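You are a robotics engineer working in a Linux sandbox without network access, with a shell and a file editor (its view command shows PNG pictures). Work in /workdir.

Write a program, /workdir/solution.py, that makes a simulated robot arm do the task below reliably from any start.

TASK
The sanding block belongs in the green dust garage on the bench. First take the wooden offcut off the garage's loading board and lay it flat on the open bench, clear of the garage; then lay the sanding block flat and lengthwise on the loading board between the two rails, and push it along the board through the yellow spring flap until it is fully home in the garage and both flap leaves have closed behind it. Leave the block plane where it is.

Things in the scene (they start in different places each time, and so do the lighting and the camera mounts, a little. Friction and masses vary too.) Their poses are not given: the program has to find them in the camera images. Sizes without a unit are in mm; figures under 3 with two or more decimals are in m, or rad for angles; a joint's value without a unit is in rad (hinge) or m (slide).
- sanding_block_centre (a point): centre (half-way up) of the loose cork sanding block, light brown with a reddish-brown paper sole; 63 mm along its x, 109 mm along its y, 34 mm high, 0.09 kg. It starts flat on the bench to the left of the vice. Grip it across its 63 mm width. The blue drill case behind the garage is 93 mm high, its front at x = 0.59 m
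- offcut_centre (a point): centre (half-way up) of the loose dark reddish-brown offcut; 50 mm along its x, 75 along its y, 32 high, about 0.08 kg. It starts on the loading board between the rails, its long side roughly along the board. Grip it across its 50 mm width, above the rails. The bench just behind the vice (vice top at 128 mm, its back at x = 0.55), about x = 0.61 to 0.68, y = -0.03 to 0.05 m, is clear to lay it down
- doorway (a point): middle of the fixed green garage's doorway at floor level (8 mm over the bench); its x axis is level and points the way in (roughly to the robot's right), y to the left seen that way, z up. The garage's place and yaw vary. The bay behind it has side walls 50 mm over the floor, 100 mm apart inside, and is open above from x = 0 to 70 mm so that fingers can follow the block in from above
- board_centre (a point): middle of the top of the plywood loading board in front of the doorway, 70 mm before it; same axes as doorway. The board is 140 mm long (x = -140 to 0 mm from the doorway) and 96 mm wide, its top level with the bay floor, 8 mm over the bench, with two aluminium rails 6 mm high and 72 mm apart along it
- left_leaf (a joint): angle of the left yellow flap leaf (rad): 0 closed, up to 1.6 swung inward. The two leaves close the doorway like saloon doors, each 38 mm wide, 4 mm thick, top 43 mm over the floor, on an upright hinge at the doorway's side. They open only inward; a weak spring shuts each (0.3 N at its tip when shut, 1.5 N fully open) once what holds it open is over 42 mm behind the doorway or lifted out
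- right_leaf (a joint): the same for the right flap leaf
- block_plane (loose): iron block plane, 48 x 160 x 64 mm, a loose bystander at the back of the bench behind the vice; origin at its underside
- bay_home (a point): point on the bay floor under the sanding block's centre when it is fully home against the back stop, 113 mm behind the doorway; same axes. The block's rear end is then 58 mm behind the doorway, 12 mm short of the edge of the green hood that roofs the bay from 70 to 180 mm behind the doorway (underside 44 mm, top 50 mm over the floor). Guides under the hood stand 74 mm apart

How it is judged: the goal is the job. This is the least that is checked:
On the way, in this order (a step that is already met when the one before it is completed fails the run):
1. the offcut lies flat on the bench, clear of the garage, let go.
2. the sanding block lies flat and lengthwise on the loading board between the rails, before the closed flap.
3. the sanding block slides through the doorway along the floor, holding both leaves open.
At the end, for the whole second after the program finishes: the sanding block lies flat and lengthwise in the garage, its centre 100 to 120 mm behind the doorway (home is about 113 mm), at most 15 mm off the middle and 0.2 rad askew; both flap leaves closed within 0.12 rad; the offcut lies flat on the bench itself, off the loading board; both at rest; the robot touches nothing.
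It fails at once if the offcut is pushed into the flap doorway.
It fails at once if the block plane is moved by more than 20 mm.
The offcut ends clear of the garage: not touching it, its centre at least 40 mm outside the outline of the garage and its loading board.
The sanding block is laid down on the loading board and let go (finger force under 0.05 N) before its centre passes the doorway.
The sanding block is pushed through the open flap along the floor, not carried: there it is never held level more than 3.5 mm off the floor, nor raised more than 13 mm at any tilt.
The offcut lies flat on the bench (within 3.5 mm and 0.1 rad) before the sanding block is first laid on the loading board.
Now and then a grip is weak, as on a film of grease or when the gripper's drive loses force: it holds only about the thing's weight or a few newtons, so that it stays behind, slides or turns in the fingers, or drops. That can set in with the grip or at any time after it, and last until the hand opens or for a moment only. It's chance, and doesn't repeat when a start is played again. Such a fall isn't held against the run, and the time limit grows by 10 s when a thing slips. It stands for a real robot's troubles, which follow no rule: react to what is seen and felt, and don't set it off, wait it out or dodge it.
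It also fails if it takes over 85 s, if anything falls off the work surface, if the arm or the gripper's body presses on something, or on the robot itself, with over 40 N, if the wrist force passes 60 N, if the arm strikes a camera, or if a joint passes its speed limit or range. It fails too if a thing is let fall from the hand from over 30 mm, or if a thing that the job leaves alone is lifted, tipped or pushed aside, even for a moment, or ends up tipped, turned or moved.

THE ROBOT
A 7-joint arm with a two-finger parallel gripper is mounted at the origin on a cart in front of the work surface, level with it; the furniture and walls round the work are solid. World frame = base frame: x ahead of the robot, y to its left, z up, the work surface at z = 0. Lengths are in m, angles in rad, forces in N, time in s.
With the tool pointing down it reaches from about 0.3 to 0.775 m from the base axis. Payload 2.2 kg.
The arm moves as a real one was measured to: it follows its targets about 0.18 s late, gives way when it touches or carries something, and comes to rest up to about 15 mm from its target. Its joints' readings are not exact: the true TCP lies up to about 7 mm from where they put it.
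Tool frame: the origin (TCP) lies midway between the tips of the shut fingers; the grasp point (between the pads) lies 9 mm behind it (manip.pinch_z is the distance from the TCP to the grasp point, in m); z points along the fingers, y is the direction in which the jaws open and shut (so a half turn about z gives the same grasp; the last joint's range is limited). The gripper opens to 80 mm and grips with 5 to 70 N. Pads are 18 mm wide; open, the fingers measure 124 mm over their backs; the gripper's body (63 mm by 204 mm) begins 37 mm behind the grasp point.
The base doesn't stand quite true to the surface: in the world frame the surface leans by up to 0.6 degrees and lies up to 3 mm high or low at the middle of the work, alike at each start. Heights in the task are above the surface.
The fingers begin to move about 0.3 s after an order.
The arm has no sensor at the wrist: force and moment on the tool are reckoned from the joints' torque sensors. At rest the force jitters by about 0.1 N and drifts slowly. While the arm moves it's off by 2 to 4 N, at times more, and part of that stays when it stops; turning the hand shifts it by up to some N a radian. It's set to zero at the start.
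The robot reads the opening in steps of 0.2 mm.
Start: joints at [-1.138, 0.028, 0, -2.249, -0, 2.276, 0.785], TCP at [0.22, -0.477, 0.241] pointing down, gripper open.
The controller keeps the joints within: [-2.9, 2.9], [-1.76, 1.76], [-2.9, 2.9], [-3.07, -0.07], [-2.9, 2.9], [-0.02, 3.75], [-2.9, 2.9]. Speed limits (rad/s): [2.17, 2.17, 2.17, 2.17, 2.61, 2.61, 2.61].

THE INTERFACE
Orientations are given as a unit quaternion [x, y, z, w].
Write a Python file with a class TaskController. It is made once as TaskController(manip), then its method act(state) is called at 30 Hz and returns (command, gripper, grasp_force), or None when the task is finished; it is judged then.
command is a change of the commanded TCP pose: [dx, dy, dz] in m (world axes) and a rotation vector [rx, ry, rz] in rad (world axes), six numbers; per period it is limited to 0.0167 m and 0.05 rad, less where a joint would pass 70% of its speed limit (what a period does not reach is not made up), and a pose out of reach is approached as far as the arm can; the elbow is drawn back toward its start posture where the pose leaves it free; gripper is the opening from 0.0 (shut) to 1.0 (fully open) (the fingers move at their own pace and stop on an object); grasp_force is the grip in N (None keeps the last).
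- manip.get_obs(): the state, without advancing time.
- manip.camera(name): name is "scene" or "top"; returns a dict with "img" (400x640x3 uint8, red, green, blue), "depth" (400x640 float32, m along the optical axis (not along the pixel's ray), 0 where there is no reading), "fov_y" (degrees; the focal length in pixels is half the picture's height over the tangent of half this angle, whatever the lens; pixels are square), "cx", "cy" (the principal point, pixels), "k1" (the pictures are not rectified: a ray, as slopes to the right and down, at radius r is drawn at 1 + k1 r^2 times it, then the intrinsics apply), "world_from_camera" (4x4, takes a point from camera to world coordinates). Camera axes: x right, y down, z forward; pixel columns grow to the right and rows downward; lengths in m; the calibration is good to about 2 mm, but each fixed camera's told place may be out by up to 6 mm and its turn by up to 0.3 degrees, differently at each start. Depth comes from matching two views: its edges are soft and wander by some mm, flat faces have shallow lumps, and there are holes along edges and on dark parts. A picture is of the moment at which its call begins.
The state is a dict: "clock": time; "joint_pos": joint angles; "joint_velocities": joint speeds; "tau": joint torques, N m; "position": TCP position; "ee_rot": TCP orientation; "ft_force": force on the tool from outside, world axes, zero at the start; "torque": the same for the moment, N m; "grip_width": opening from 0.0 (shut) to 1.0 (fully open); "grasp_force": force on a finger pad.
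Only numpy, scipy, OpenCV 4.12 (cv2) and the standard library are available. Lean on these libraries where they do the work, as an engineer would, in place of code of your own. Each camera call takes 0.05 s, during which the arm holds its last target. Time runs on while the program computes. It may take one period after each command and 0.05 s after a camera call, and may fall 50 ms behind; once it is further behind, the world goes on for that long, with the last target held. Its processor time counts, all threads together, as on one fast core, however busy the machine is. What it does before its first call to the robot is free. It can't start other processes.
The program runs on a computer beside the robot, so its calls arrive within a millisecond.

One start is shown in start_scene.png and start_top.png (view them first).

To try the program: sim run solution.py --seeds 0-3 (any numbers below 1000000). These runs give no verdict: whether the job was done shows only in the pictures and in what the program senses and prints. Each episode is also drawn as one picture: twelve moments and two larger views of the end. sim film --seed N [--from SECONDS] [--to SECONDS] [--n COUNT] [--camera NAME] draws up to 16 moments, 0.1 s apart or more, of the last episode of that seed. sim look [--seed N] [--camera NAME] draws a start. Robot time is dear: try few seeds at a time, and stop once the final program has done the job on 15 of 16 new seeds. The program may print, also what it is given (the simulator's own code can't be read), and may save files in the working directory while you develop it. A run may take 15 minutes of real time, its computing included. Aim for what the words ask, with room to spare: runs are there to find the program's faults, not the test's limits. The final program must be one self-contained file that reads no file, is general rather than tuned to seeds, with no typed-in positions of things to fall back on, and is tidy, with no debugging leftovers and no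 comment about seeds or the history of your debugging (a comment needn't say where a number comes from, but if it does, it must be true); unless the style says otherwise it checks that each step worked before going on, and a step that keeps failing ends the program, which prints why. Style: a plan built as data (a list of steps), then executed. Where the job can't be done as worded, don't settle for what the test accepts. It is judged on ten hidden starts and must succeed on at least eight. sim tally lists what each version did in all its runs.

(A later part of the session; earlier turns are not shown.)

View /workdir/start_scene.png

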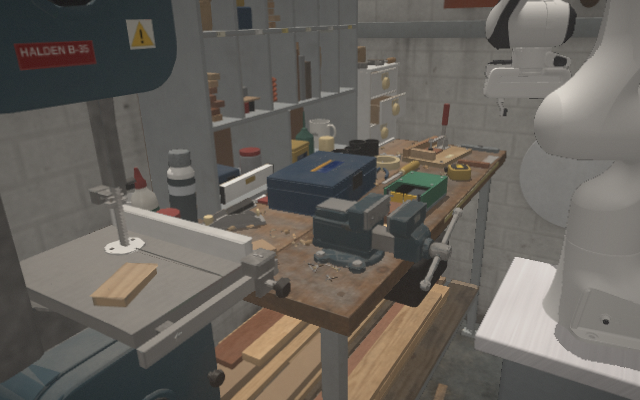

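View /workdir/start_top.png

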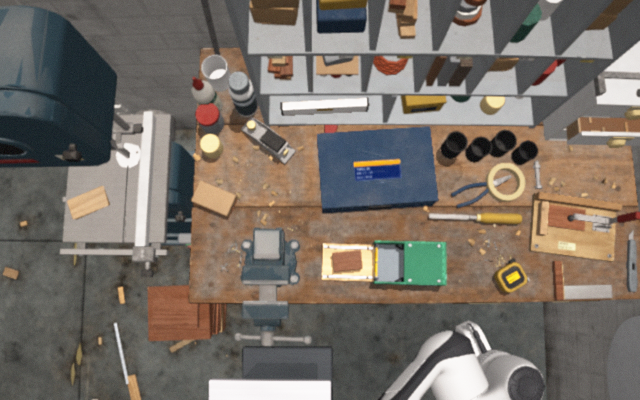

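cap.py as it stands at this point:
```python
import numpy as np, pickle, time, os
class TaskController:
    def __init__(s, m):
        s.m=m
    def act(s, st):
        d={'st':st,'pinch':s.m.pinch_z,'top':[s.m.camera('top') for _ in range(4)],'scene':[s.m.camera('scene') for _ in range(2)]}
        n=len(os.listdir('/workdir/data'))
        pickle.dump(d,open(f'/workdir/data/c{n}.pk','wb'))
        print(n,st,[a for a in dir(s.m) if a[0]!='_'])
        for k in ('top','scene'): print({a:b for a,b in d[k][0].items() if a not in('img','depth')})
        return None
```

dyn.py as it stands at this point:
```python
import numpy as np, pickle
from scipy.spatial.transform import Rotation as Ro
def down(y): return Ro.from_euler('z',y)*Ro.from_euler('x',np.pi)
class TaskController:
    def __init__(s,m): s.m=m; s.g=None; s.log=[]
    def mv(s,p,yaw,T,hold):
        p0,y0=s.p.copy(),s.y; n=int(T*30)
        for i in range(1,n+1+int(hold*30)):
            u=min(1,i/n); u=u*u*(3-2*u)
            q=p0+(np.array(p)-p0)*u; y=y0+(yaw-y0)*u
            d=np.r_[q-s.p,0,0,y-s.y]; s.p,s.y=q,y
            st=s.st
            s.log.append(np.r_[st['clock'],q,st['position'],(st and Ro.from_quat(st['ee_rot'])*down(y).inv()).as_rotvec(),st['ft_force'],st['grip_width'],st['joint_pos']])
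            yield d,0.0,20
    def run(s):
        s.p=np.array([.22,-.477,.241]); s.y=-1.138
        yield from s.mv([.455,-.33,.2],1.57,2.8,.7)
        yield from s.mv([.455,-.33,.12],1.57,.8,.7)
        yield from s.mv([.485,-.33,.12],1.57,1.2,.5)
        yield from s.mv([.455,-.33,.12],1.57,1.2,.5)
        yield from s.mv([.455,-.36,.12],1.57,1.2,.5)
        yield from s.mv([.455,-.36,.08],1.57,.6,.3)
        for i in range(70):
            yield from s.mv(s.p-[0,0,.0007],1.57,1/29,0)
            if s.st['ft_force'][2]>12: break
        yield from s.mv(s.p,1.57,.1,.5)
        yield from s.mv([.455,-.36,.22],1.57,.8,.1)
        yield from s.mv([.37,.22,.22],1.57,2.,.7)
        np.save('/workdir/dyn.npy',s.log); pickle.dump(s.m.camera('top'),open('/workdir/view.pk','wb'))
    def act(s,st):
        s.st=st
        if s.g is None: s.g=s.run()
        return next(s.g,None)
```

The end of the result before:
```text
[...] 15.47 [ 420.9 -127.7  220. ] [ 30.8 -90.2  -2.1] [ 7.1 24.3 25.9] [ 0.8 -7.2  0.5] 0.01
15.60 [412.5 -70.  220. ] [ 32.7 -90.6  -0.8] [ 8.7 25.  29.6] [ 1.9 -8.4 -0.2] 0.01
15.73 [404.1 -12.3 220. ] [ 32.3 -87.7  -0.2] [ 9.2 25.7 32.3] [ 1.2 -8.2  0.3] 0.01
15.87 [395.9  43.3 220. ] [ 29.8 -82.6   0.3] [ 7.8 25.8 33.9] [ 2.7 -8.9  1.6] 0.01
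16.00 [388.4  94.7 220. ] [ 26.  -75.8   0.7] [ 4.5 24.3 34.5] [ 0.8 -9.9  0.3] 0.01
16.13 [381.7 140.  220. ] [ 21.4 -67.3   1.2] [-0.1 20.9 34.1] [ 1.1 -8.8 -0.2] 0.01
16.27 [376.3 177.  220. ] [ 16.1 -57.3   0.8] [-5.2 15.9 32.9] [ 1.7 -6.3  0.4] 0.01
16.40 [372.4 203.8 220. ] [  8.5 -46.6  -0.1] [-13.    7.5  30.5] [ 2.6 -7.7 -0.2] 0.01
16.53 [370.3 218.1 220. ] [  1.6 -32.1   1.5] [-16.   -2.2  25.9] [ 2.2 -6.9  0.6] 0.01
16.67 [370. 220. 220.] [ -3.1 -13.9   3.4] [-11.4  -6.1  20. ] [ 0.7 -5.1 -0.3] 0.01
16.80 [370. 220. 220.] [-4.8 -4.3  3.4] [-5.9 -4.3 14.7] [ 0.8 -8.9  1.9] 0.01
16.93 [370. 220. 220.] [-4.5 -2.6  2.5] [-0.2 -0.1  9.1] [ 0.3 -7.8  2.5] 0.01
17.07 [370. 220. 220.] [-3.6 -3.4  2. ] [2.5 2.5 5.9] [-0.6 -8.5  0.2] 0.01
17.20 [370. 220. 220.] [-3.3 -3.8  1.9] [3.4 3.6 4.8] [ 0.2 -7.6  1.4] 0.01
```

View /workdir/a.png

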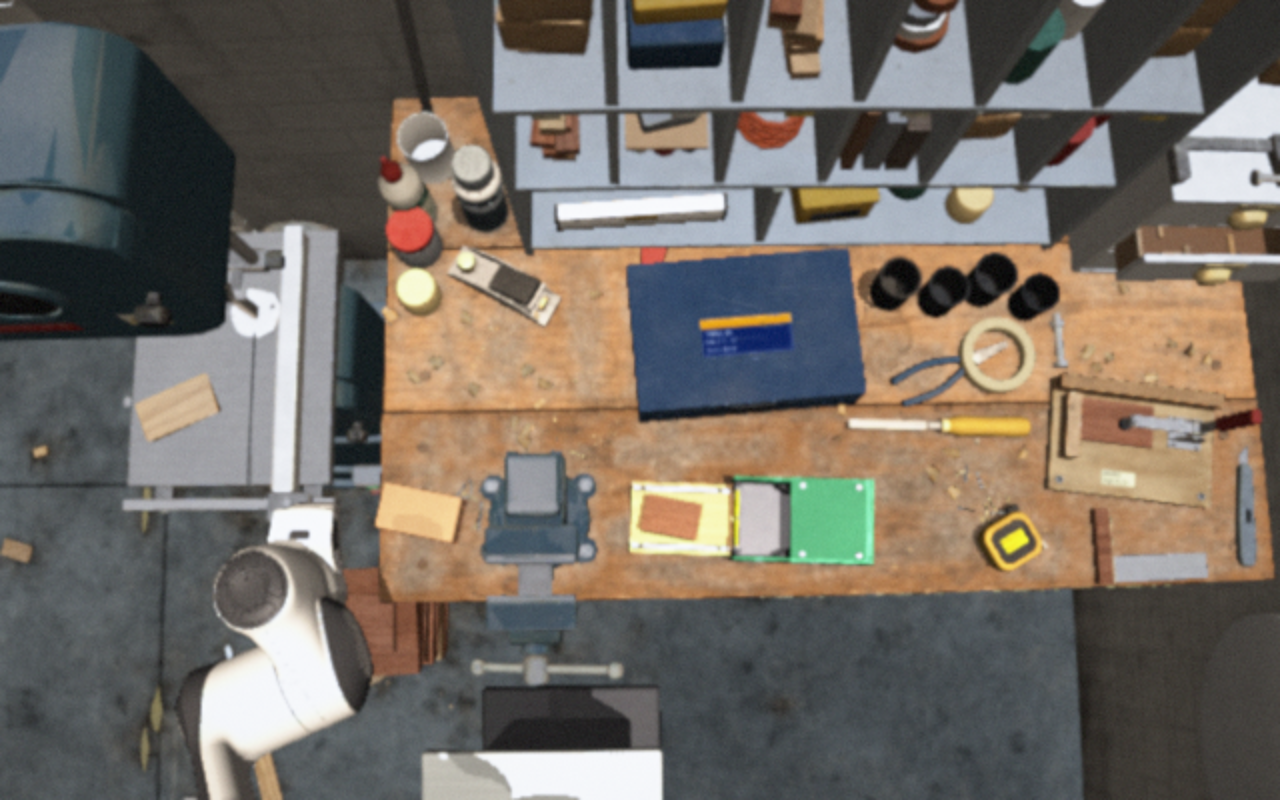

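```bash
cd /workdir; cat > solution.py <<'E'
"""Clear the loading board, lay the sanding block on it and push it home into the garage.

The top camera finds the garage and the loose things. Its errors and the arm's are larger than
the play between the rails, so the fingers first feel for the garage, which ties the camera's
map to the arm's readings. The job itself is the list PLAN at the end of this file.

Units are m, rad, N and s. A "height" is above the bench; a "z" is as the arm reads it.
"""
from collections import deque
from typing import Callable, NamedTuple, Optional

import cv2
import numpy as np
from scipy import ndimage, optimize
from scipy.spatial.transform import Rotation
from skimage_free_placeholder import nothing
E
cat > solution.py <<'E'
"""Clear the loading board, lay the sanding block on it and push it home into the garage.

The top camera finds the garage and the loose things. Its errors and the arm's are larger than
the play between the rails, so the fingers first feel for the garage, which ties the camera's
map to the arm's readings. The job itself is the list PLAN near the end of this file.

Units are m, rad, N and s. A "height" is above the bench; a "z" is as the arm reads it.
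"""
from collections import Counter, deque
from typing import Callable, NamedTuple, Optional

import cv2
import numpy as np
from scipy import ndimage, optimize, sparse
from scipy.sparse.csgraph import dijkstra
from scipy.spatial.transform import Rotation


class Thing(NamedTuple):
    name: str
    length: float
    width: float
    height: float


OFFCUT = Thing("offcut", 0.075, 0.050, 0.032)
BLOCK = Thing("sanding block", 0.109, 0.063, 0.034)

# The garage, in the doorway's frame (x inward, y to the left).
FLOOR_HEIGHT = 0.008
LEAF_HEIGHT = 0.051
HOOD_HEIGHT = 0.058
HOOD_FRONT = 0.070
GARAGE_LENGTH = 0.188
GARAGE_WIDTH = 0.112
BAY_WIDTH = 0.100
BOARD_LENGTH = 0.140
BOARD_WIDTH = 0.096
RAIL_GAP = 0.072
HOME = 0.113
FLAP_GAP = 0.010            # left between the doorway and the block when it is laid down

# The hand. Its yaw is the heading of the tool's x axis, which lies along a thing that it holds.
MAX_OPENING = 0.080
PAD_WIDTH = 0.018
BODY_SIZE = (0.063, 0.204)
BODY_ABOVE_TIP = 0.046
TIP_ABOVE_SOLE = 0.012      # the fingertips pass over the rails and the body over the garage
GRIP_FORCE = 40.0
LIGHT_GRIP_FORCE = 5.0

WORK_AREA = ((0.33, 0.75), (-0.56, 0.25))
CLEAR_BENCH = ((0.61, 0.68), (-0.03, 0.05))     # where the task says the offcut may be laid
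LOOKOUT = (0.37, 0.22, 0.20)                    # from here the arm hides none of the work
TRAVEL_Z = 0.17
DT = 1 / 30
MAX_FAILURES = 3
UP = np.array([0.0, 0.0, 1.0])


class StepFailed(Exception):
    """A step did not have its effect; the message says what was seen or felt."""


def require(condition, why):
    if not condition:
        raise StepFailed(why)


# ---------------------------------------------------------------- geometry

class Pose(NamedTuple):
    """A frame on the bench, in the camera's map."""
    x: float
    y: float
    yaw: float

    @property
    def xy(self):
        return np.array([self.x, self.y])

    @property
    def axes(self):
        c, s = np.cos(self.yaw), np.sin(self.yaw)
        return np.array([[c, s], [-s, c]])

    def to_map(self, local):
        return np.asarray(local) @ self.axes + self.xy

    def to_local(self, xy):
        return (np.asarray(xy) - self.xy) @ self.axes.T

    def moved(self, along, across=0.0):
        return Pose(*self.to_map((along, across)), self.yaw)

    def covers(self, xy, size):
        return np.all(np.abs(self.to_local(xy)) < np.asarray(size) / 2, axis=-1)


def wrap_half_turn(angle):
    return (angle + np.pi / 2) % np.pi - np.pi / 2


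def hand_yaw(heading):
    """Of the two yaws that give the same grasp, the one well inside the last joint's range."""
    return heading % np.pi


def smoothstep(u):
    u = np.clip(u, 0, 1)
    return u * u * (3 - 2 * u)


def mesh(xs, ys):
    return np.stack(np.meshgrid(xs, ys, indexing="ij"), axis=-1)


def work_grid(cell):
    return mesh(*(np.arange(low, high, cell) for low, high in WORK_AREA))


def unit_limited(vector, limit):
    return vector * min(1.0, limit / (np.linalg.norm(vector) + 1e-12))


# ---------------------------------------------------------------- seeing

class View:
    """Several frames of the top camera, averaged, as colours and heights over the bench."""

    def __init__(self, frames, bench=None):
        first = frames[0]
        rows, cols = first["depth"].shape
        self.focal = rows / 2 / np.tan(np.radians(first["fov_y"]) / 2)
        self.principal = np.array([first["cx"], first["cy"]])
        self.k1 = first["k1"]
        self.rotation, self.origin = np.split(np.asarray(first["world_from_camera"])[:3], [3], 1)
        self.origin = self.origin.ravel()
        self.colour = np.mean([f["img"] for f in frames], axis=0, dtype=np.float32)

        depths = np.array([f["depth"] for f in frames])
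        readings = np.count_nonzero(depths, axis=0)
        depth = depths.sum(axis=0) / np.maximum(readings, 1)
        intrinsics = np.array([[self.focal, 0, first["cx"]], [0, self.focal, first["cy"]], [0, 0, 1]])
        pixels = np.dstack(np.meshgrid(np.arange(cols), np.arange(rows))).astype(np.float32)
        rays = cv2.undistortPoints(pixels.reshape(-1, 1, 2), intrinsics, np.array([self.k1, 0, 0, 0]))
        rays = np.dstack([rays.reshape(rows, cols, 2), np.ones((rows, cols))])
        cloud = (rays * depth[..., None]) @ self.rotation.T + self.origin

        low, high = np.transpose(WORK_AREA)
        xy = cloud[..., :2]
        near = (readings > 0) & np.all((xy > low - 0.11) & (xy < high + 0.11), axis=-1)
        self.bench = self._fit_bench(cloud[near]) if bench is None else bench
        height = np.where(readings > 0, cloud[..., 2] - self.bench_z(xy), 0)
        self.height = cv2.medianBlur(height.astype(np.float32), 3)
        self.points, self.point_heights = xy[near], self.height[near]

    @staticmethod
    def _fit_bench(points):
        """The plane z = a x + b y + c through the commonest level near z = 0."""
        counts, levels = np.histogram(points[:, 2], np.arange(-0.03, 0.03, 0.003))
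        plane = np.array([0, 0, levels[counts.argmax()] + 0.0015])
        design = np.column_stack([points[:, :2], np.ones(len(points))])
        for band in (0.010, 0.007, 0.005, 0.004, 0.004):
            inside = np.abs(design @ plane - points[:, 2]) < band
            plane = np.linalg.lstsq(design[inside], points[inside, 2], rcond=None)[0]
        return plane

    def bench_z(self, xy):
        return np.asarray(xy) @ self.bench[:2] + self.bench[2]

    def sample(self, image, xy, height):
        """The image's values where a 2-D array of map points at this height appears."""
        world = np.dstack([xy, self.bench_z(xy) + height])
        camera = (world - self.origin) @ self.rotation
        slope = camera[..., :2] / camera[..., 2:]
        slope *= 1 + self.k1 * np.sum(slope ** 2, axis=-1, keepdims=True)
        pixel = (slope * self.focal + self.principal).astype(np.float32)
        return cv2.remap(image, pixel, None, cv2.INTER_LINEAR)

    def _snap_to_edges(self, guess, edges):
        """The pose near the guess at which the edges (start, end, height) part colours best."""
        lines = np.array([np.linspace(start, end, 24) for start, end, _ in edges])
        along = lines[:, -1:] - lines[:, :1]
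        aside = 0.0015 * along[..., ::-1] * (1, -1) / np.linalg.norm(along, axis=-1, keepdims=True)
        probes = np.concatenate([lines + aside, lines - aside])
        heights = np.array([[height] for _, _, height in edges] * 2)
        unit = np.array([0.001, 0.001, 0.015])

        def cost(change):
            pose = Pose(*(guess + change * unit))
            one, other = np.split(self.sample(self.colour, pose.to_map(probes), heights), 2)
            return -np.linalg.norm((one - other).mean(axis=1), axis=-1).sum()

        options = {"initial_simplex": np.vstack([np.zeros(3), 1.5 * np.eye(3)]), "xatol": 0.05, "fatol": 0.1}
        best = optimize.minimize(cost, np.zeros(3), method="Nelder-Mead", bounds=[(-6, 6)] * 3, options=options)
        return Pose(*(guess + best.x * unit))

    def find_doorway(self):
        grid = work_grid(0.002)
        red, green, blue = cv2.split(self.sample(self.colour, grid, HOOD_HEIGHT))
        is_green = (green > 1.25 * red) & (green > 1.1 * blue) & (green > 40)
        labels, count = ndimage.label(ndimage.binary_closing(is_green, iterations=2))
        require(count > 0, "nothing green on the bench")
        body = grid[labels == np.bincount(labels.ravel())[1:].argmax() + 1]
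        centre, sides, angle = cv2.minAreaRect(body.astype(np.float32))
        require(abs(min(sides) - GARAGE_WIDTH) < 0.015, "the green thing is not as wide as the garage")
        heading = np.radians(angle) + (np.pi / 2 if sides[1] > sides[0] else 0)
        box = Pose(*centre, hand_yaw(heading) - np.pi)      # the way in is to the robot's right
        guess = box.moved(max(sides) / 2 - GARAGE_LENGTH)

        edges = [((HOOD_FRONT, -0.025), (HOOD_FRONT, 0.025), HOOD_HEIGHT),
                 ((-BOARD_LENGTH, -0.04), (-BOARD_LENGTH, 0.04), FLOOR_HEIGHT)]
        for side in (-0.5, 0.5):
            edges += [((HOOD_FRONT, side * GARAGE_WIDTH), (0.18, side * GARAGE_WIDTH), HOOD_HEIGHT),
                      ((-0.135, side * BOARD_WIDTH), (-0.02, side * BOARD_WIDTH), FLOOR_HEIGHT)]
        return self._snap_to_edges(guess, edges)

    def find(self, thing):
        """Where the thing lies with its broad face up, as a Sighting, or None."""
        cell, rim = 0.003, 0.009
        grid = work_grid(cell)
        rough_top = thing.height + FLOOR_HEIGHT / 2
        height = self.sample(self.height, grid, rough_top)
        red, green, blue = cv2.split(self.sample(self.colour, grid, rough_top))
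        wooden = (height > 0.022) & (height < 0.06) & (red > green) & (red > 1.15 * blue)

        size = np.array([thing.length, thing.width])
        patch = mesh(*[np.arange(-26, 27) * cell] * 2)
        best_score, guess = 0.7, None
        for yaw in np.linspace(0, np.pi, 48, endpoint=False):
            inside = Pose(0, 0, yaw).covers(patch, size)
            around = Pose(0, 0, yaw).covers(patch, size + 2 * rim) & ~inside
            score = cv2.filter2D(wooden.astype(np.float32), -1, inside / inside.sum() - around / around.sum(),
                                 borderType=cv2.BORDER_CONSTANT)
            if score.max() > best_score:
                best_score, guess = score.max(), Pose(*grid.reshape(-1, 2)[score.argmax()], yaw)
        if guess is None:
            return None

        on_top = guess.covers(self.points, size - 0.018)
        design = np.column_stack([guess.to_local(self.points[on_top]), np.ones(on_top.sum())])
        *slope, top = np.linalg.lstsq(design, self.point_heights[on_top], rcond=None)[0]
        corners = size / 2 * np.array([(1, 1), (1, -1), (-1, -1), (-1, 1)])
        edges = [(0.9 * a + 0.1 * b, 0.1 * a + 0.9 * b, top) for a, b in zip(corners, np.roll(corners, 1, 0))]
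        return Sighting(self._snap_to_edges(guess, edges), top - thing.height, np.hypot(*slope))

    def tallest(self, pose, size, ignore=False):
        """The greatest height within a rectangle, but for the points marked in `ignore`."""
        return self.point_heights[pose.covers(self.points, size) & ~np.asarray(ignore)].max(initial=0.0)

    def route(self, start, goal):
        """A smooth way between two map points that keeps over open bench where it can."""
        cell, count = 0.01, 40
        grid = work_grid(cell)
        height = self.sample(self.height, grid, 0.04)
        room = ndimage.distance_transform_edt((height > -0.03) & (height < 0.07)) * cell
        toll = (1 + 12 * np.exp(-room / 0.02)).ravel()
        cells = grid.reshape(-1, 2)
        a, b = cKDTree(cells).query_pairs(1.5 * cell, output_type="ndarray").T
        costs = np.linalg.norm(cells[a] - cells[b], axis=1) * (toll[a] + toll[b])
        source, target = (np.linalg.norm(cells - end, axis=1).argmin() for end in (start, goal))
        graph = sparse.csr_matrix((costs, (a, b)), shape=(len(cells),) * 2)
        toward_goal = dijkstra(graph, directed=False, indices=target, return_predecessors=True)[1]
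        chain = [source]
        while chain[-1] != target:
            chain.append(toward_goal[chain[-1]])
        way = ndimage.gaussian_filter1d(np.vstack([start, cells[chain], goal]), 2, axis=0, mode="nearest")
        way[0], way[-1] = start, goal
        return resample(way, np.linalg.norm(np.diff(way, axis=0), axis=1), np.linspace(0, 1, count))

    def leaf_tips(self, doorway):
        """How far behind the doorway the yellow of each leaf shows, close to its tip."""
        depths = np.arange(-0.008, 0.04, 0.0005)
        tips = []
        for side in (1, -1):
            strip = doorway.to_map(mesh(depths, side * np.linspace(0.006, 0.014, 5)))
            red, green, blue = self.sample(self.colour, strip, LEAF_HEIGHT).mean(axis=1).T
            tips.append(depths[np.argmax((np.minimum(red, green) - blue) / (red + green + 30))])
        return np.array(tips)

    def rear_in_bay(self, doorway):
        """How far behind the doorway the bay's grey floor gives way to the block's brown, or None."""
        depths = np.arange(0.015, HOOD_FRONT - 0.003, 0.0005)
        strip = doorway.to_map(mesh(depths, np.linspace(-0.02, 0.02, 15)))
        red, _, blue = self.sample(self.colour, strip, FLOOR_HEIGHT + BLOCK.height).mean(axis=1).T
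        warmth = (red - blue) / (red + blue + 10)
        if warmth.max() < 0.12:
            return None
        return depths[np.argmax(warmth > warmth.max() / 2)]


class Sighting(NamedTuple):
    pose: Pose
    sole: float     # the height of the middle of its underside
    tilt: float


def resample(points, leg_lengths, fractions):
    """The points at these fractions of the way along a polyline."""
    marks = np.r_[0, np.cumsum(leg_lengths + 1e-9)]
    return np.column_stack([np.interp(fractions * marks[-1], marks, column) for column in points.T])


# ---------------------------------------------------------------- moving

class Arm:
    """Drives the downward-pointing hand. Every motion is a generator that yields once a period.

    The arm is soft and its joints stick, so the order is the aim plus a PI correction that
    compares the reading with where an arm that merely lags would be.
    """
    DELAY_PERIODS, LAG = 2, 0.11
    P_GAIN, I_GAIN = 0.6, 5.0
    MAX_TRIM = np.array([0.025] * 3 + [0.08] * 3)
    SPEED, ACCELERATION, TURN_RATE = 0.40, 1.4, 1.3
    KNOCK_FORCE = 22.0

    def __init__(self, state):
        self.forces = deque(maxlen=4)
        self.track = deque(maxlen=6)
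        self.sense(state)
        self.sent_position, self.sent_rotation = self.position.copy(), self.rotation
        heading = self.rotation.apply([1, 0, 0])
        self.trim = np.zeros(6)
        self._restart_from(np.r_[self.position, np.arctan2(heading[1], heading[0])])
        self.opening, self.grip_force = MAX_OPENING, GRIP_FORCE
        self.load = None

    def sense(self, state):
        self.position = np.array(state["position"])
        self.rotation = Rotation.from_quat(state["ee_rot"])
        self.width = state["grip_width"] * MAX_OPENING
        self.pad_force = state["grasp_force"]
        self.forces.append(np.array(state["ft_force"]))
        self.track.append(self.position)

    @property
    def force(self):
        return np.mean(self.forces, axis=0)

    def _restart_from(self, aim):
        self.aim = aim.copy()       # x, y, z, yaw
        self.expected = aim.copy()
        self.pending = deque([aim.copy()] * self.DELAY_PERIODS)

    @staticmethod
    def _pointing_down(yaw):
        return Rotation.from_euler("xz", [np.pi, yaw])

    def _period(self, yielding=None):
        """One period toward the aim; nothing is corrected along the direction `yielding`."""
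        if self.load is not None and self.width < self.load.width - 0.008:
            lost, self.load = self.load, None
            raise StepFailed(f"the {lost.name} slipped out of the fingers")
        turn_error = self._pointing_down(self.expected[3]) * self.rotation.inv()
        error = np.r_[self.expected[:3] - self.position, turn_error.as_rotvec()]
        if yielding is not None:
            error[:3] -= yielding * (error[:3] @ yielding)
        self.trim = np.clip(self.trim + self.I_GAIN * DT * error, -self.MAX_TRIM, self.MAX_TRIM)
        correction = self.trim + self.P_GAIN * error
        self.pending.append(self.aim.copy())
        self.expected += (self.pending.popleft() - self.expected) * DT / self.LAG

        wanted = Rotation.from_rotvec(correction[3:]) * self._pointing_down(self.aim[3])
        shift = unit_limited(self.aim[:3] + correction[:3] - self.sent_position, 0.0165)
        turn = unit_limited((wanted * self.sent_rotation.inv()).as_rotvec(), 0.049)
        self.sent_position = self.sent_position + shift
        self.sent_rotation = Rotation.from_rotvec(turn) * self.sent_rotation
        yield np.r_[shift, turn], self.opening / MAX_OPENING, self.grip_force

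    def wait(self, seconds, yielding=None):
        for _ in range(round(seconds / DT)):
            yield from self._period(yielding)

    def settle(self, tolerance=0.001, patience=1.2):
        for _ in range(round(patience / DT)):
            if all(np.linalg.norm(p - self.aim[:3]) < tolerance for p in list(self.track)[-3:]):
                return
            yield from self._period()

    def follow(self, waypoints, speed=SPEED, knock=KNOCK_FORCE):
        """Move through rows of (x, y, z, yaw), starting and ending at rest; stop at a knock."""
        points = np.vstack([self.aim, waypoints])
        legs = np.diff(points, axis=0)
        lengths = np.maximum(np.linalg.norm(legs[:, :3], axis=1), np.abs(legs[:, 3]) * speed / self.TURN_RATE)
        seconds = max(1.5 * lengths.sum() / speed, np.sqrt(6 * lengths.sum() / self.ACCELERATION), DT)
        clock = np.linspace(0, 1, int(np.ceil(seconds / DT)) + 1)[1:]
        force_before = self.force
        for self.aim in resample(points, lengths, smoothstep(clock)):
            yield from self._period()
            if np.linalg.norm(self.force - force_before) > knock:
                self._restart_from(np.r_[self.position, self.expected[3]])
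                self.trim[:] = 0
                raise StepFailed("the hand ran into something")

    def move(self, position, yaw=None, **limits):
        yield from self.follow([[*position, self.aim[3] if yaw is None else yaw]], **limits)

    def rise(self, z=TRAVEL_Z):
        if self.aim[2] < z:
            yield from self.move([*self.aim[:2], z], knock=np.inf)

    def travel(self, position, yaw, over=TRAVEL_Z):
        """Up, across at the z given, and down to the position."""
        yield from self.rise(over)
        yield from self.move([*position[:2], max(over, position[2])], yaw)
        yield from self.move(position)

    def feel(self, direction, reach, speed=0.025, force=4.0):
        """Creep on until the hand is stopped. Returns where, or None if `reach` is used up."""
        start, force_before = self.position, self.force
        for _ in range(round((reach + 0.03) / speed / DT)):
            self.aim[:3] += direction * speed * DT
            yield from self._period(yielding=direction)
            resistance = (force_before - self.force) @ direction
            pace = (self.track[-1] - self.track[0]) @ direction / ((len(self.track) - 1) * DT)
            stopped = (resistance > force and pace < 0.25 * speed) or resistance > force + 10
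            if stopped or (self.position - start) @ direction > reach:
                break
        lead = direction * ((self.aim[:3] - self.position) @ direction)
        self._restart_from(self.aim - np.r_[lead, 0])
        return self.position if stopped else None

    def set_fingers(self, opening, yielding=None):
        """Order an opening and wait until the fingers have reached it or stopped on something."""
        self.opening = opening
        widths = deque(maxlen=5)
        for period in range(round(2.5 / DT)):
            if abs(self.width - opening) < 0.0015:
                return
            widths.append(self.width)
            if period * DT > 0.6 and np.ptp(widths) < 0.0005:
                return
            yield from self._period(yielding)


# ---------------------------------------------------------------- the steps

class Job:
    """What is known about the bench, and the steps that the plan is made of."""

    def __init__(self, manip, arm):
        self.manip, self.arm = manip, arm
        self.view = None
        self.seen = {}
        self.doorway = None
        self.shut_leaf_tips = None
        self.map_to_arm = np.zeros(3)
        self.grip_offset = 0.0      # of the fingers from the held thing's middle, along the hand's x
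        self.block_rear = None      # along the doorway's x

    def at(self, pose, height):
        """The arm's coordinates of a place in the map."""
        return np.r_[pose.xy, self.view.bench_z(pose.xy) + height] + self.map_to_arm

    def in_map(self, position):
        return (position - self.map_to_arm)[:2]

    def garage_axes(self):
        return np.column_stack([self.doorway.axes, np.zeros(2)])

    # Looking

    def take_view(self):
        frames = []
        for _ in range(5):
            frames.append(self.manip.camera("top"))
            yield from self.arm.wait(DT)
        self.view = View(frames, self.view.bench if self.view else None)
        self.seen = {thing: self.view.find(thing) for thing in (OFFCUT, BLOCK)}

    def look(self):
        yield from self.arm.travel(LOOKOUT, np.pi / 2)
        yield from self.arm.settle(tolerance=0.006)
        yield from self.take_view()

    def sighting(self, thing):
        require(self.seen[thing], f"the {thing.name} is nowhere to be seen lying on its broad face")
        return self.seen[thing]

    def survey(self):
        yield from self.take_view()
        self.doorway = self.view.find_doorway()
        self.shut_leaf_tips = self.view.leaf_tips(self.doorway)
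        self.map_to_arm[2] = -self.view.bench_z(self.doorway.xy)
        for thing in (OFFCUT, BLOCK):
            self.sighting(thing)

    def offcut_is_away(self):
        offcut = self.seen[OFFCUT]
        if offcut is None or abs(offcut.sole) > 0.005 or offcut.tilt > 0.12:
            return False
        outline = self.doorway.moved((GARAGE_LENGTH - BOARD_LENGTH) / 2)
        size = np.array([GARAGE_LENGTH + BOARD_LENGTH, GARAGE_WIDTH])
        return not outline.covers(offcut.pose.xy, size + 2 * 0.06)

    def block_is_loaded(self):
        block = self.seen[BLOCK]
        if block is None or abs(block.sole - FLOOR_HEIGHT) > 0.005 or block.tilt > 0.075:
            return False
        along, across = self.doorway.to_local(block.pose.xy)
        skew = wrap_half_turn(block.pose.yaw - self.doorway.yaw)
        reach_across = abs(across) + (BLOCK.width + BLOCK.length * abs(skew)) / 2
        front = along + BLOCK.length / 2
        return reach_across < RAIL_GAP / 2 + 0.001 and BLOCK.length - BOARD_LENGTH < front < 0

    def check_offcut(self):
        yield from self.look()
        require(self.offcut_is_away(), "the offcut does not lie flat and clear of the garage")

    def check_block(self):
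        yield from self.look()
        require(self.block_is_loaded(), "the block does not lie flat between the rails")

    def check_home(self):
        yield from self.look()
        rear = self.view.rear_in_bay(self.doorway)
        require(rear is not None and rear > HOME - BLOCK.length / 2 - 0.010, "the block is not seen at home")
        ajar = self.view.leaf_tips(self.doorway) - self.shut_leaf_tips
        require(np.all(np.abs(ajar) < 0.004), "a flap leaf stands open")

    # Feeling for the garage

    def touch(self, direction, reach, what):
        yield from self.arm.settle(tolerance=0.002, patience=0.7)
        contact = yield from self.arm.feel(direction, reach)
        require(contact is not None, f"the fingers did not meet {what}")
        return contact

    def register(self):
        """Touch the hood's top and edge and both walls of the bay with shut fingers."""
        arm, (inward, left) = self.arm, self.garage_axes()
        hood, bay = self.doorway.moved(HOOD_FRONT + 0.03), self.doorway.moved(HOOD_FRONT / 2)
        probe_height = HOOD_HEIGHT - 0.012
        arm.opening = 0.0
        yield from arm.travel(self.at(hood, HOOD_HEIGHT + 0.016), hand_yaw(hood.yaw))
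        top = yield from self.touch(-UP, 0.035, "the hood")
        self.map_to_arm[2] += top[2] - self.at(hood, HOOD_HEIGHT)[2]

        yield from arm.travel(self.at(bay, probe_height), hand_yaw(bay.yaw), over=top[2] + 0.012)
        edge = yield from self.touch(inward, 0.05, "the hood's edge")
        slip = (edge - self.at(self.doorway.moved(HOOD_FRONT - PAD_WIDTH / 2), 0)) @ inward
        require(abs(slip) < 0.022, "the hood's edge is not felt where it was seen")
        self.map_to_arm += slip * inward

        yield from arm.move(self.at(bay.moved(0, 0.02), probe_height))
        left_wall = yield from self.touch(left, 0.045, "the bay's left wall")
        yield from arm.move(left_wall - (BAY_WIDTH - 0.034) * left)
        right_wall = yield from self.touch(-left, 0.035, "the bay's right wall")
        span = (left_wall - right_wall) @ left
        require(BAY_WIDTH - 0.032 < span < BAY_WIDTH, "the bay does not feel as wide as it is")
        self.map_to_arm += left * (((left_wall + right_wall) / 2 - self.at(bay, 0)) @ left)
        yield from arm.move(self.at(bay, HOOD_HEIGHT + 0.03))

    # Picking and placing

    def own_points(self, thing):
        """Which points of the view are the thing itself or its blurred edges."""
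        return self.seen[thing].pose.covers(self.view.points, (thing.length + 0.016, thing.width + 0.016))

    def grip(self, thing):
        """Close the fingers across the thing, as near its middle as the hand has room."""
        arm, view, seen = self.arm, self.view, self.sighting(thing)
        own = self.own_points(thing)
        tip_height = max(seen.sole, 0) + TIP_ABOVE_SOLE
        body_size = np.add(BODY_SIZE, 0.008)
        finger_size = (PAD_WIDTH + 0.008, MAX_OPENING + 0.03)
        for offset in np.array([0, 1, -1, 2, -2, 3, -3]) * (thing.length - PAD_WIDTH) / 8:
            place = Pose(*seen.pose.xy, hand_yaw(seen.pose.yaw)).moved(offset)
            if (view.tallest(place, body_size, own) < tip_height + BODY_ABOVE_TIP
                    and view.tallest(place, finger_size, own) < tip_height + 0.008):
                break
        else:
            raise StepFailed(f"the hand has no room to grip the {thing.name}")

        arm.opening, arm.grip_force = MAX_OPENING, GRIP_FORCE
        above = self.at(place, seen.sole + thing.height + 0.015)
        yield from arm.travel(above, place.yaw, over=self.safe_z(place))
        yield from arm.set_fingers(MAX_OPENING)
        yield from arm.settle(tolerance=0.002)
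        yield from arm.move(self.at(place, tip_height), speed=0.08, knock=9.0)
        yield from arm.settle()
        yield from arm.set_fingers(0.0)
        require(abs(arm.width - thing.width) < 0.005, f"the fingers did not close on the {thing.name}'s width")
        arm.load, self.grip_offset = thing, offset

    def safe_z(self, place):
        """A z at which the empty hand can go straight from where it is to over this place."""
        here = self.in_map(self.arm.aim[:3])
        way = place.xy - here
        strip = Pose(*(here + way / 2), np.arctan2(way[1], way[0]))
        size = (np.linalg.norm(way) + 0.08, BODY_SIZE[1] + 0.03)
        return min(TRAVEL_Z, self.at(place, self.view.tallest(strip, size) + 0.025)[2])

    def offcut_place(self):
        """Turned so that the hand's long body runs along the vice's back and not into it."""
        return Pose(*np.mean(CLEAR_BENCH, axis=1), 0.0), 0.0

    def block_place(self):
        centre = self.doorway.moved(-FLAP_GAP - BLOCK.length / 2)
        return Pose(*centre.xy, hand_yaw(centre.yaw)), FLOOR_HEIGHT

    def carry(self, thing, destination):
        """Take the thing over open bench, no higher than needed, to just above its destination."""
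        arm, view = self.arm, self.view
        goal, floor = destination(self)
        goal = goal.moved(self.grip_offset)
        way = view.route(self.in_map(arm.aim[:3]), goal.xy)
        yaws = arm.aim[3] + (goal.yaw - arm.aim[3]) * smoothstep(np.linspace(-1, 1, len(way)))
        poses = [Pose(*xy, yaw) for xy, yaw in zip(way, yaws)]
        own = self.own_points(thing)
        load_size, body_size = (thing.length + 0.02, thing.width + 0.02), np.add(BODY_SIZE, 0.03)
        heights = [max(view.tallest(pose.moved(-self.grip_offset), load_size, own) + TIP_ABOVE_SOLE + 0.022,
                       view.tallest(pose, body_size, own) - BODY_ABOVE_TIP + 0.015) for pose in poses]
        heights = ndimage.uniform_filter1d(ndimage.maximum_filter1d(heights, 9), 7)
        yield from arm.rise(self.at(poses[0], heights[0])[2])
        yield from arm.follow([[*self.at(pose, h), pose.yaw] for pose, h in zip(poses, heights)], speed=0.3)
        yield from arm.move(self.at(goal, floor + TIP_ABOVE_SOLE + 0.02), speed=0.15, knock=12.0)

    def lay_down(self, destination):
        goal, floor = destination(self)
        yield from self.arm.settle(tolerance=0.0008)
        yield from self.set_down(self.at(goal, floor + TIP_ABOVE_SOLE)[2])

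    def set_down(self, expected_z):
        """Lower the load until it is borne, then let go."""
        arm = self.arm
        contact = yield from arm.feel(-UP, arm.position[2] - expected_z + 0.015)
        if contact is not None and contact[2] > expected_z + 0.004:
            # It may have turned in the fingers: a light grip lets it swing level.
            arm.grip_force = LIGHT_GRIP_FORCE
            yield from arm.wait(0.4, yielding=UP)
            yield from arm.feel(-UP, contact[2] - expected_z)
        require(contact is not None, "the load did not come to rest on anything")
        arm.load = None
        yield from arm.set_fingers(MAX_OPENING, yielding=UP)

    # Pushing

    def push_home(self):
        """Push the block's rear end with shut fingers until it meets the back stop."""
        arm, (inward, _) = self.arm, self.garage_axes()
        if self.block_rear is None:
            self.block_rear = self.doorway.to_local(self.sighting(BLOCK).pose.xy)[0] - BLOCK.length / 2
        start = self.doorway.moved(self.block_rear - PAD_WIDTH / 2 - 0.009)
        end = HOME - BLOCK.length / 2 - PAD_WIDTH / 2
        arm.opening, arm.grip_force = 0.0, GRIP_FORCE
        yield from arm.travel(self.at(start, HOOD_HEIGHT + 0.005), hand_yaw(start.yaw))
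        yield from arm.set_fingers(0.0)
        yield from arm.settle(tolerance=0.002)
        yield from arm.move(self.at(start, FLOOR_HEIGHT + 0.014), speed=0.08, knock=9.0)
        yield from arm.settle(tolerance=0.002)

        def to_go():
            return end - self.doorway.to_local(self.in_map(arm.position))[0]

        yield from arm.feel(inward, to_go() - 0.02, speed=0.06, force=10.0)
        stop = yield from arm.feel(inward, to_go() + 0.008, force=7.0)
        short = to_go()
        self.block_rear = end - short + PAD_WIDTH / 2
        yield from arm.move(arm.aim[:3] - 0.003 * inward)
        require(stop is not None, "the fingers met no back stop")
        require(short < 0.006, f"the block stuck {short * 1000:.0f} mm short of home")

    def recover(self):
        """After a failure: put down what is held, get clear and look again."""
        arm = self.arm
        if arm.load is not None:
            here = Pose(*self.in_map(arm.position), 0.0)
            try:
                yield from self.set_down(self.at(here, TIP_ABOVE_SOLE)[2])
            except StepFailed:
                if arm.load is not None:
                    raise
        if arm.width > 0.02:
            yield from arm.set_fingers(MAX_OPENING)
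        yield from self.look()


# ---------------------------------------------------------------- the plan

class Step(NamedTuple):
    name: str
    action: Callable
    args: tuple = ()
    retry_from: Optional[str] = None        # the step to go back to after a failure; else itself
    skip_if: Optional[Callable] = None      # true when the last view shows that it is not needed


PLAN = [
    Step("survey the bench", Job.survey),
    Step("feel for the garage", Job.register),
    Step("grip the offcut", Job.grip, (OFFCUT,), None, Job.offcut_is_away),
    Step("carry the offcut", Job.carry, (OFFCUT, Job.offcut_place), "grip the offcut", Job.offcut_is_away),
    Step("lay the offcut down", Job.lay_down, (Job.offcut_place,), "grip the offcut", Job.offcut_is_away),
    Step("check the offcut", Job.check_offcut, (), "grip the offcut", Job.offcut_is_away),
    Step("grip the block", Job.grip, (BLOCK,), None, Job.block_is_loaded),
    Step("carry the block", Job.carry, (BLOCK, Job.block_place), "grip the block", Job.block_is_loaded),
    Step("lay the block down", Job.lay_down, (Job.block_place,), "grip the block", Job.block_is_loaded),
    Step("check the block", Job.check_block, (), "grip the block", Job.block_is_loaded),
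    Step("push the block home", Job.push_home),
    Step("check the garage", Job.check_home, (), "push the block home"),
]


def execute(plan, job):
    names = [step.name for step in plan]
    failures = Counter()
    index = 0
    while index < len(plan):
        step = plan[index]
        try:
            if not (step.skip_if and step.skip_if(job)):
                yield from step.action(job, *step.args)
            index += 1
        except StepFailed as why:
            print(f"'{step.name}' failed: {why}")
            failures[step.name] += 1
            try:
                yield from job.recover()
                require(failures[step.name] < MAX_FAILURES, f"'{step.name}' keeps failing: {why}")
            except StepFailed as final:
                print(f"Giving up: {final}")
                return
            index = names.index(step.retry_from or step.name)
    print("Done: the block is home and the flap is shut.")


class TaskController:
    def __init__(self, manip):
        self.arm = Arm(manip.get_obs())
        self.job = Job(manip, self.arm)
        self.orders = execute(PLAN, self.job)

    def act(self, state):
        self.arm.sense(state)
        return next(self.orders, None)
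E
sed -i 's/^from scipy.spatial.transform import Rotation/from scipy.spatial import cKDTree\n&/' solution.py
cat > off.py <<'E'
from solution import *
import pickle,time
np.set_printoptions(precision=4,suppress=True,linewidth=200)
rows=[]
for n in range(8):
    D=pickle.load(open(f'data/c{n}.pk','rb')); t=time.process_time()
    v=View(D['top']); t1=time.process_time(); d=v.find_doorway(); S=[v.find(k) for k in (OFFCUT,BLOCK)]; t2=time.process_time()
    print(n,'%.2f %.2f'%(t1-t,t2-t1),v.bench,np.array(d),v.leaf_tips(d),v.rear_in_bay(d),*[np.r_[s.pose,s.sole,s.tilt] for s in S])
    def o(p,xs,ys,h,L):
        im=cv2.resize(v.sample(v.colour,p.to_map(mesh(xs,ys)),h),None,fx=1,fy=1).transpose(1,0,2)[...,::-1].astype('u1').copy()
        for a,b in L: cv2.rectangle(im,*[(int(round((q[0]-xs[0])/.0005)),int(round((q[1]-ys[0])/.0005))) for q in (a,b)],(255,0,0))
        return im
    ys=np.arange(-.07,.07,.0005); r=lambda a,b:np.arange(a,b,.0005)
    rows.append(np.hstack([o(d,r(-.15,.0),ys,.008,[((-.14,-.048),(0,.048)),((-.14,-.036),(0,.036))]),o(d,r(-.02,.2),ys,.058,[((0,-.056),(.188,.056)),((0,-.05),(.07,.05))])]+[o(s.pose,r(-.07,.07),ys,s.sole+k.height,[((-k.length/2,-k.width/2),(k.length/2,k.width/2))]) for s,k in zip(S,(OFFCUT,BLOCK))]))
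    if n<2: print(v.route(S[1].pose.xy,d.moved(-.065).xy)[::4].T, v.route(S[0].pose.xy,np.array([.645,.01]))[::4].T)
cv2.imwrite('a.png',np.vstack(rows[:7]))
E
python3 off.py
```

View /workdir/a.png

```text
0 0.07 0.32 [-0.0068 -0.0093  0.0021] [ 0.4326 -0.3044 -1.5483] [0.0055 0.005 ] None [ 0.4305 -0.2264  1.4676  0.0086  0.0408] [0.5999 0.1463 1.5809 0.001  0.0316]
[[ 0.5999  0.6167  0.6296  0.6298  0.6179  0.5866  0.5527  0.5189  0.4867  0.4559]
 [ 0.1463  0.1019  0.0564  0.0084 -0.0372 -0.0733 -0.1073 -0.1412 -0.1767 -0.2134]] [[ 0.4305  0.4552  0.4786  0.502   0.5253  0.5487  0.572   0.5953  0.618   0.636 ]
 [-0.2264 -0.2046 -0.1813 -0.158  -0.1347 -0.1113 -0.088  -0.0646 -0.0406 -0.013 ]]
1 0.06 0.33 [-0.0025 -0.0029  0.0034] [ 0.443  -0.2994 -1.6695] [-0.0005  0.0005] None [ 0.4497 -0.2351  1.3156  0.0071  0.0573] [0.5167 0.1582 1.2876 0.0004 0.0507]
[[ 0.5167  0.5549  0.5905  0.617   0.6197  0.6049  0.5708  0.5349  0.5     0.4716]
 [ 0.1582  0.125   0.0889  0.0464 -0.0042 -0.0517 -0.0892 -0.1251 -0.1618 -0.2038]] [[ 0.4497  0.4717  0.486   0.5049  0.5274  0.5503  0.5733  0.5963  0.6185  0.6362]
 [-0.2351 -0.2117 -0.1826 -0.1562 -0.1327 -0.1097 -0.0867 -0.0636 -0.0399 -0.0127]]
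2 0.05 0.31 [-0.0056 -0.0051  0.0013] [ 0.4454 -0.3139 -1.5344] [0.0065 0.006 ] None [ 0.4431 -0.2571  1.7805  0.0075  0.0327] [0.6508 0.1569 1.7071 0.0007 0.0495]
3 0.06 0.33 [-0.0075 -0.0021  0.0002] [ 0.4407 -0.2373 -1.4613] [0.007  0.0075] None [ 0.4301 -0.168   1.6414  0.0066  0.0117] [ 0.5606  0.1575  1.5978 -0.001   0.0544]
4 0.06 0.31 [-0.0042 -0.0072 -0.0023] [ 0.4476 -0.2953 -1.5964] [0.004  0.0045] None [ 0.4462 -0.2493  1.4756  0.0074  0.0165] [ 0.5894  0.1507  1.856  -0.0005  0.0286]
5 0.05 0.31 [-0.0074 -0.0052 -0.0053] [ 0.453  -0.2619 -1.6204] [-0.001  -0.0005] None [ 0.4566 -0.1762  1.3574  0.0064  0.0402] [ 0.4694  0.1593  1.3205 -0.0002  0.0595]
6 0.06 0.32 [-0.008  -0.0056 -0.004 ] [ 0.4525 -0.2801 -1.6738] [0.0015 0.0025] None [ 0.4572 -0.2185  1.3702  0.0094  0.0615] [0.6217 0.1563 1.5428 0.0002 0.0152]
7 0.05 0.32 [ 0.0003 -0.004  -0.0041] [ 0.4523 -0.2468 -1.6334] [0.0075 0.008 ] None [ 0.4579 -0.1794  1.6249  0.008   0.0854] [ 0.6134  0.156   1.4203 -0.0001  0.0233]
```

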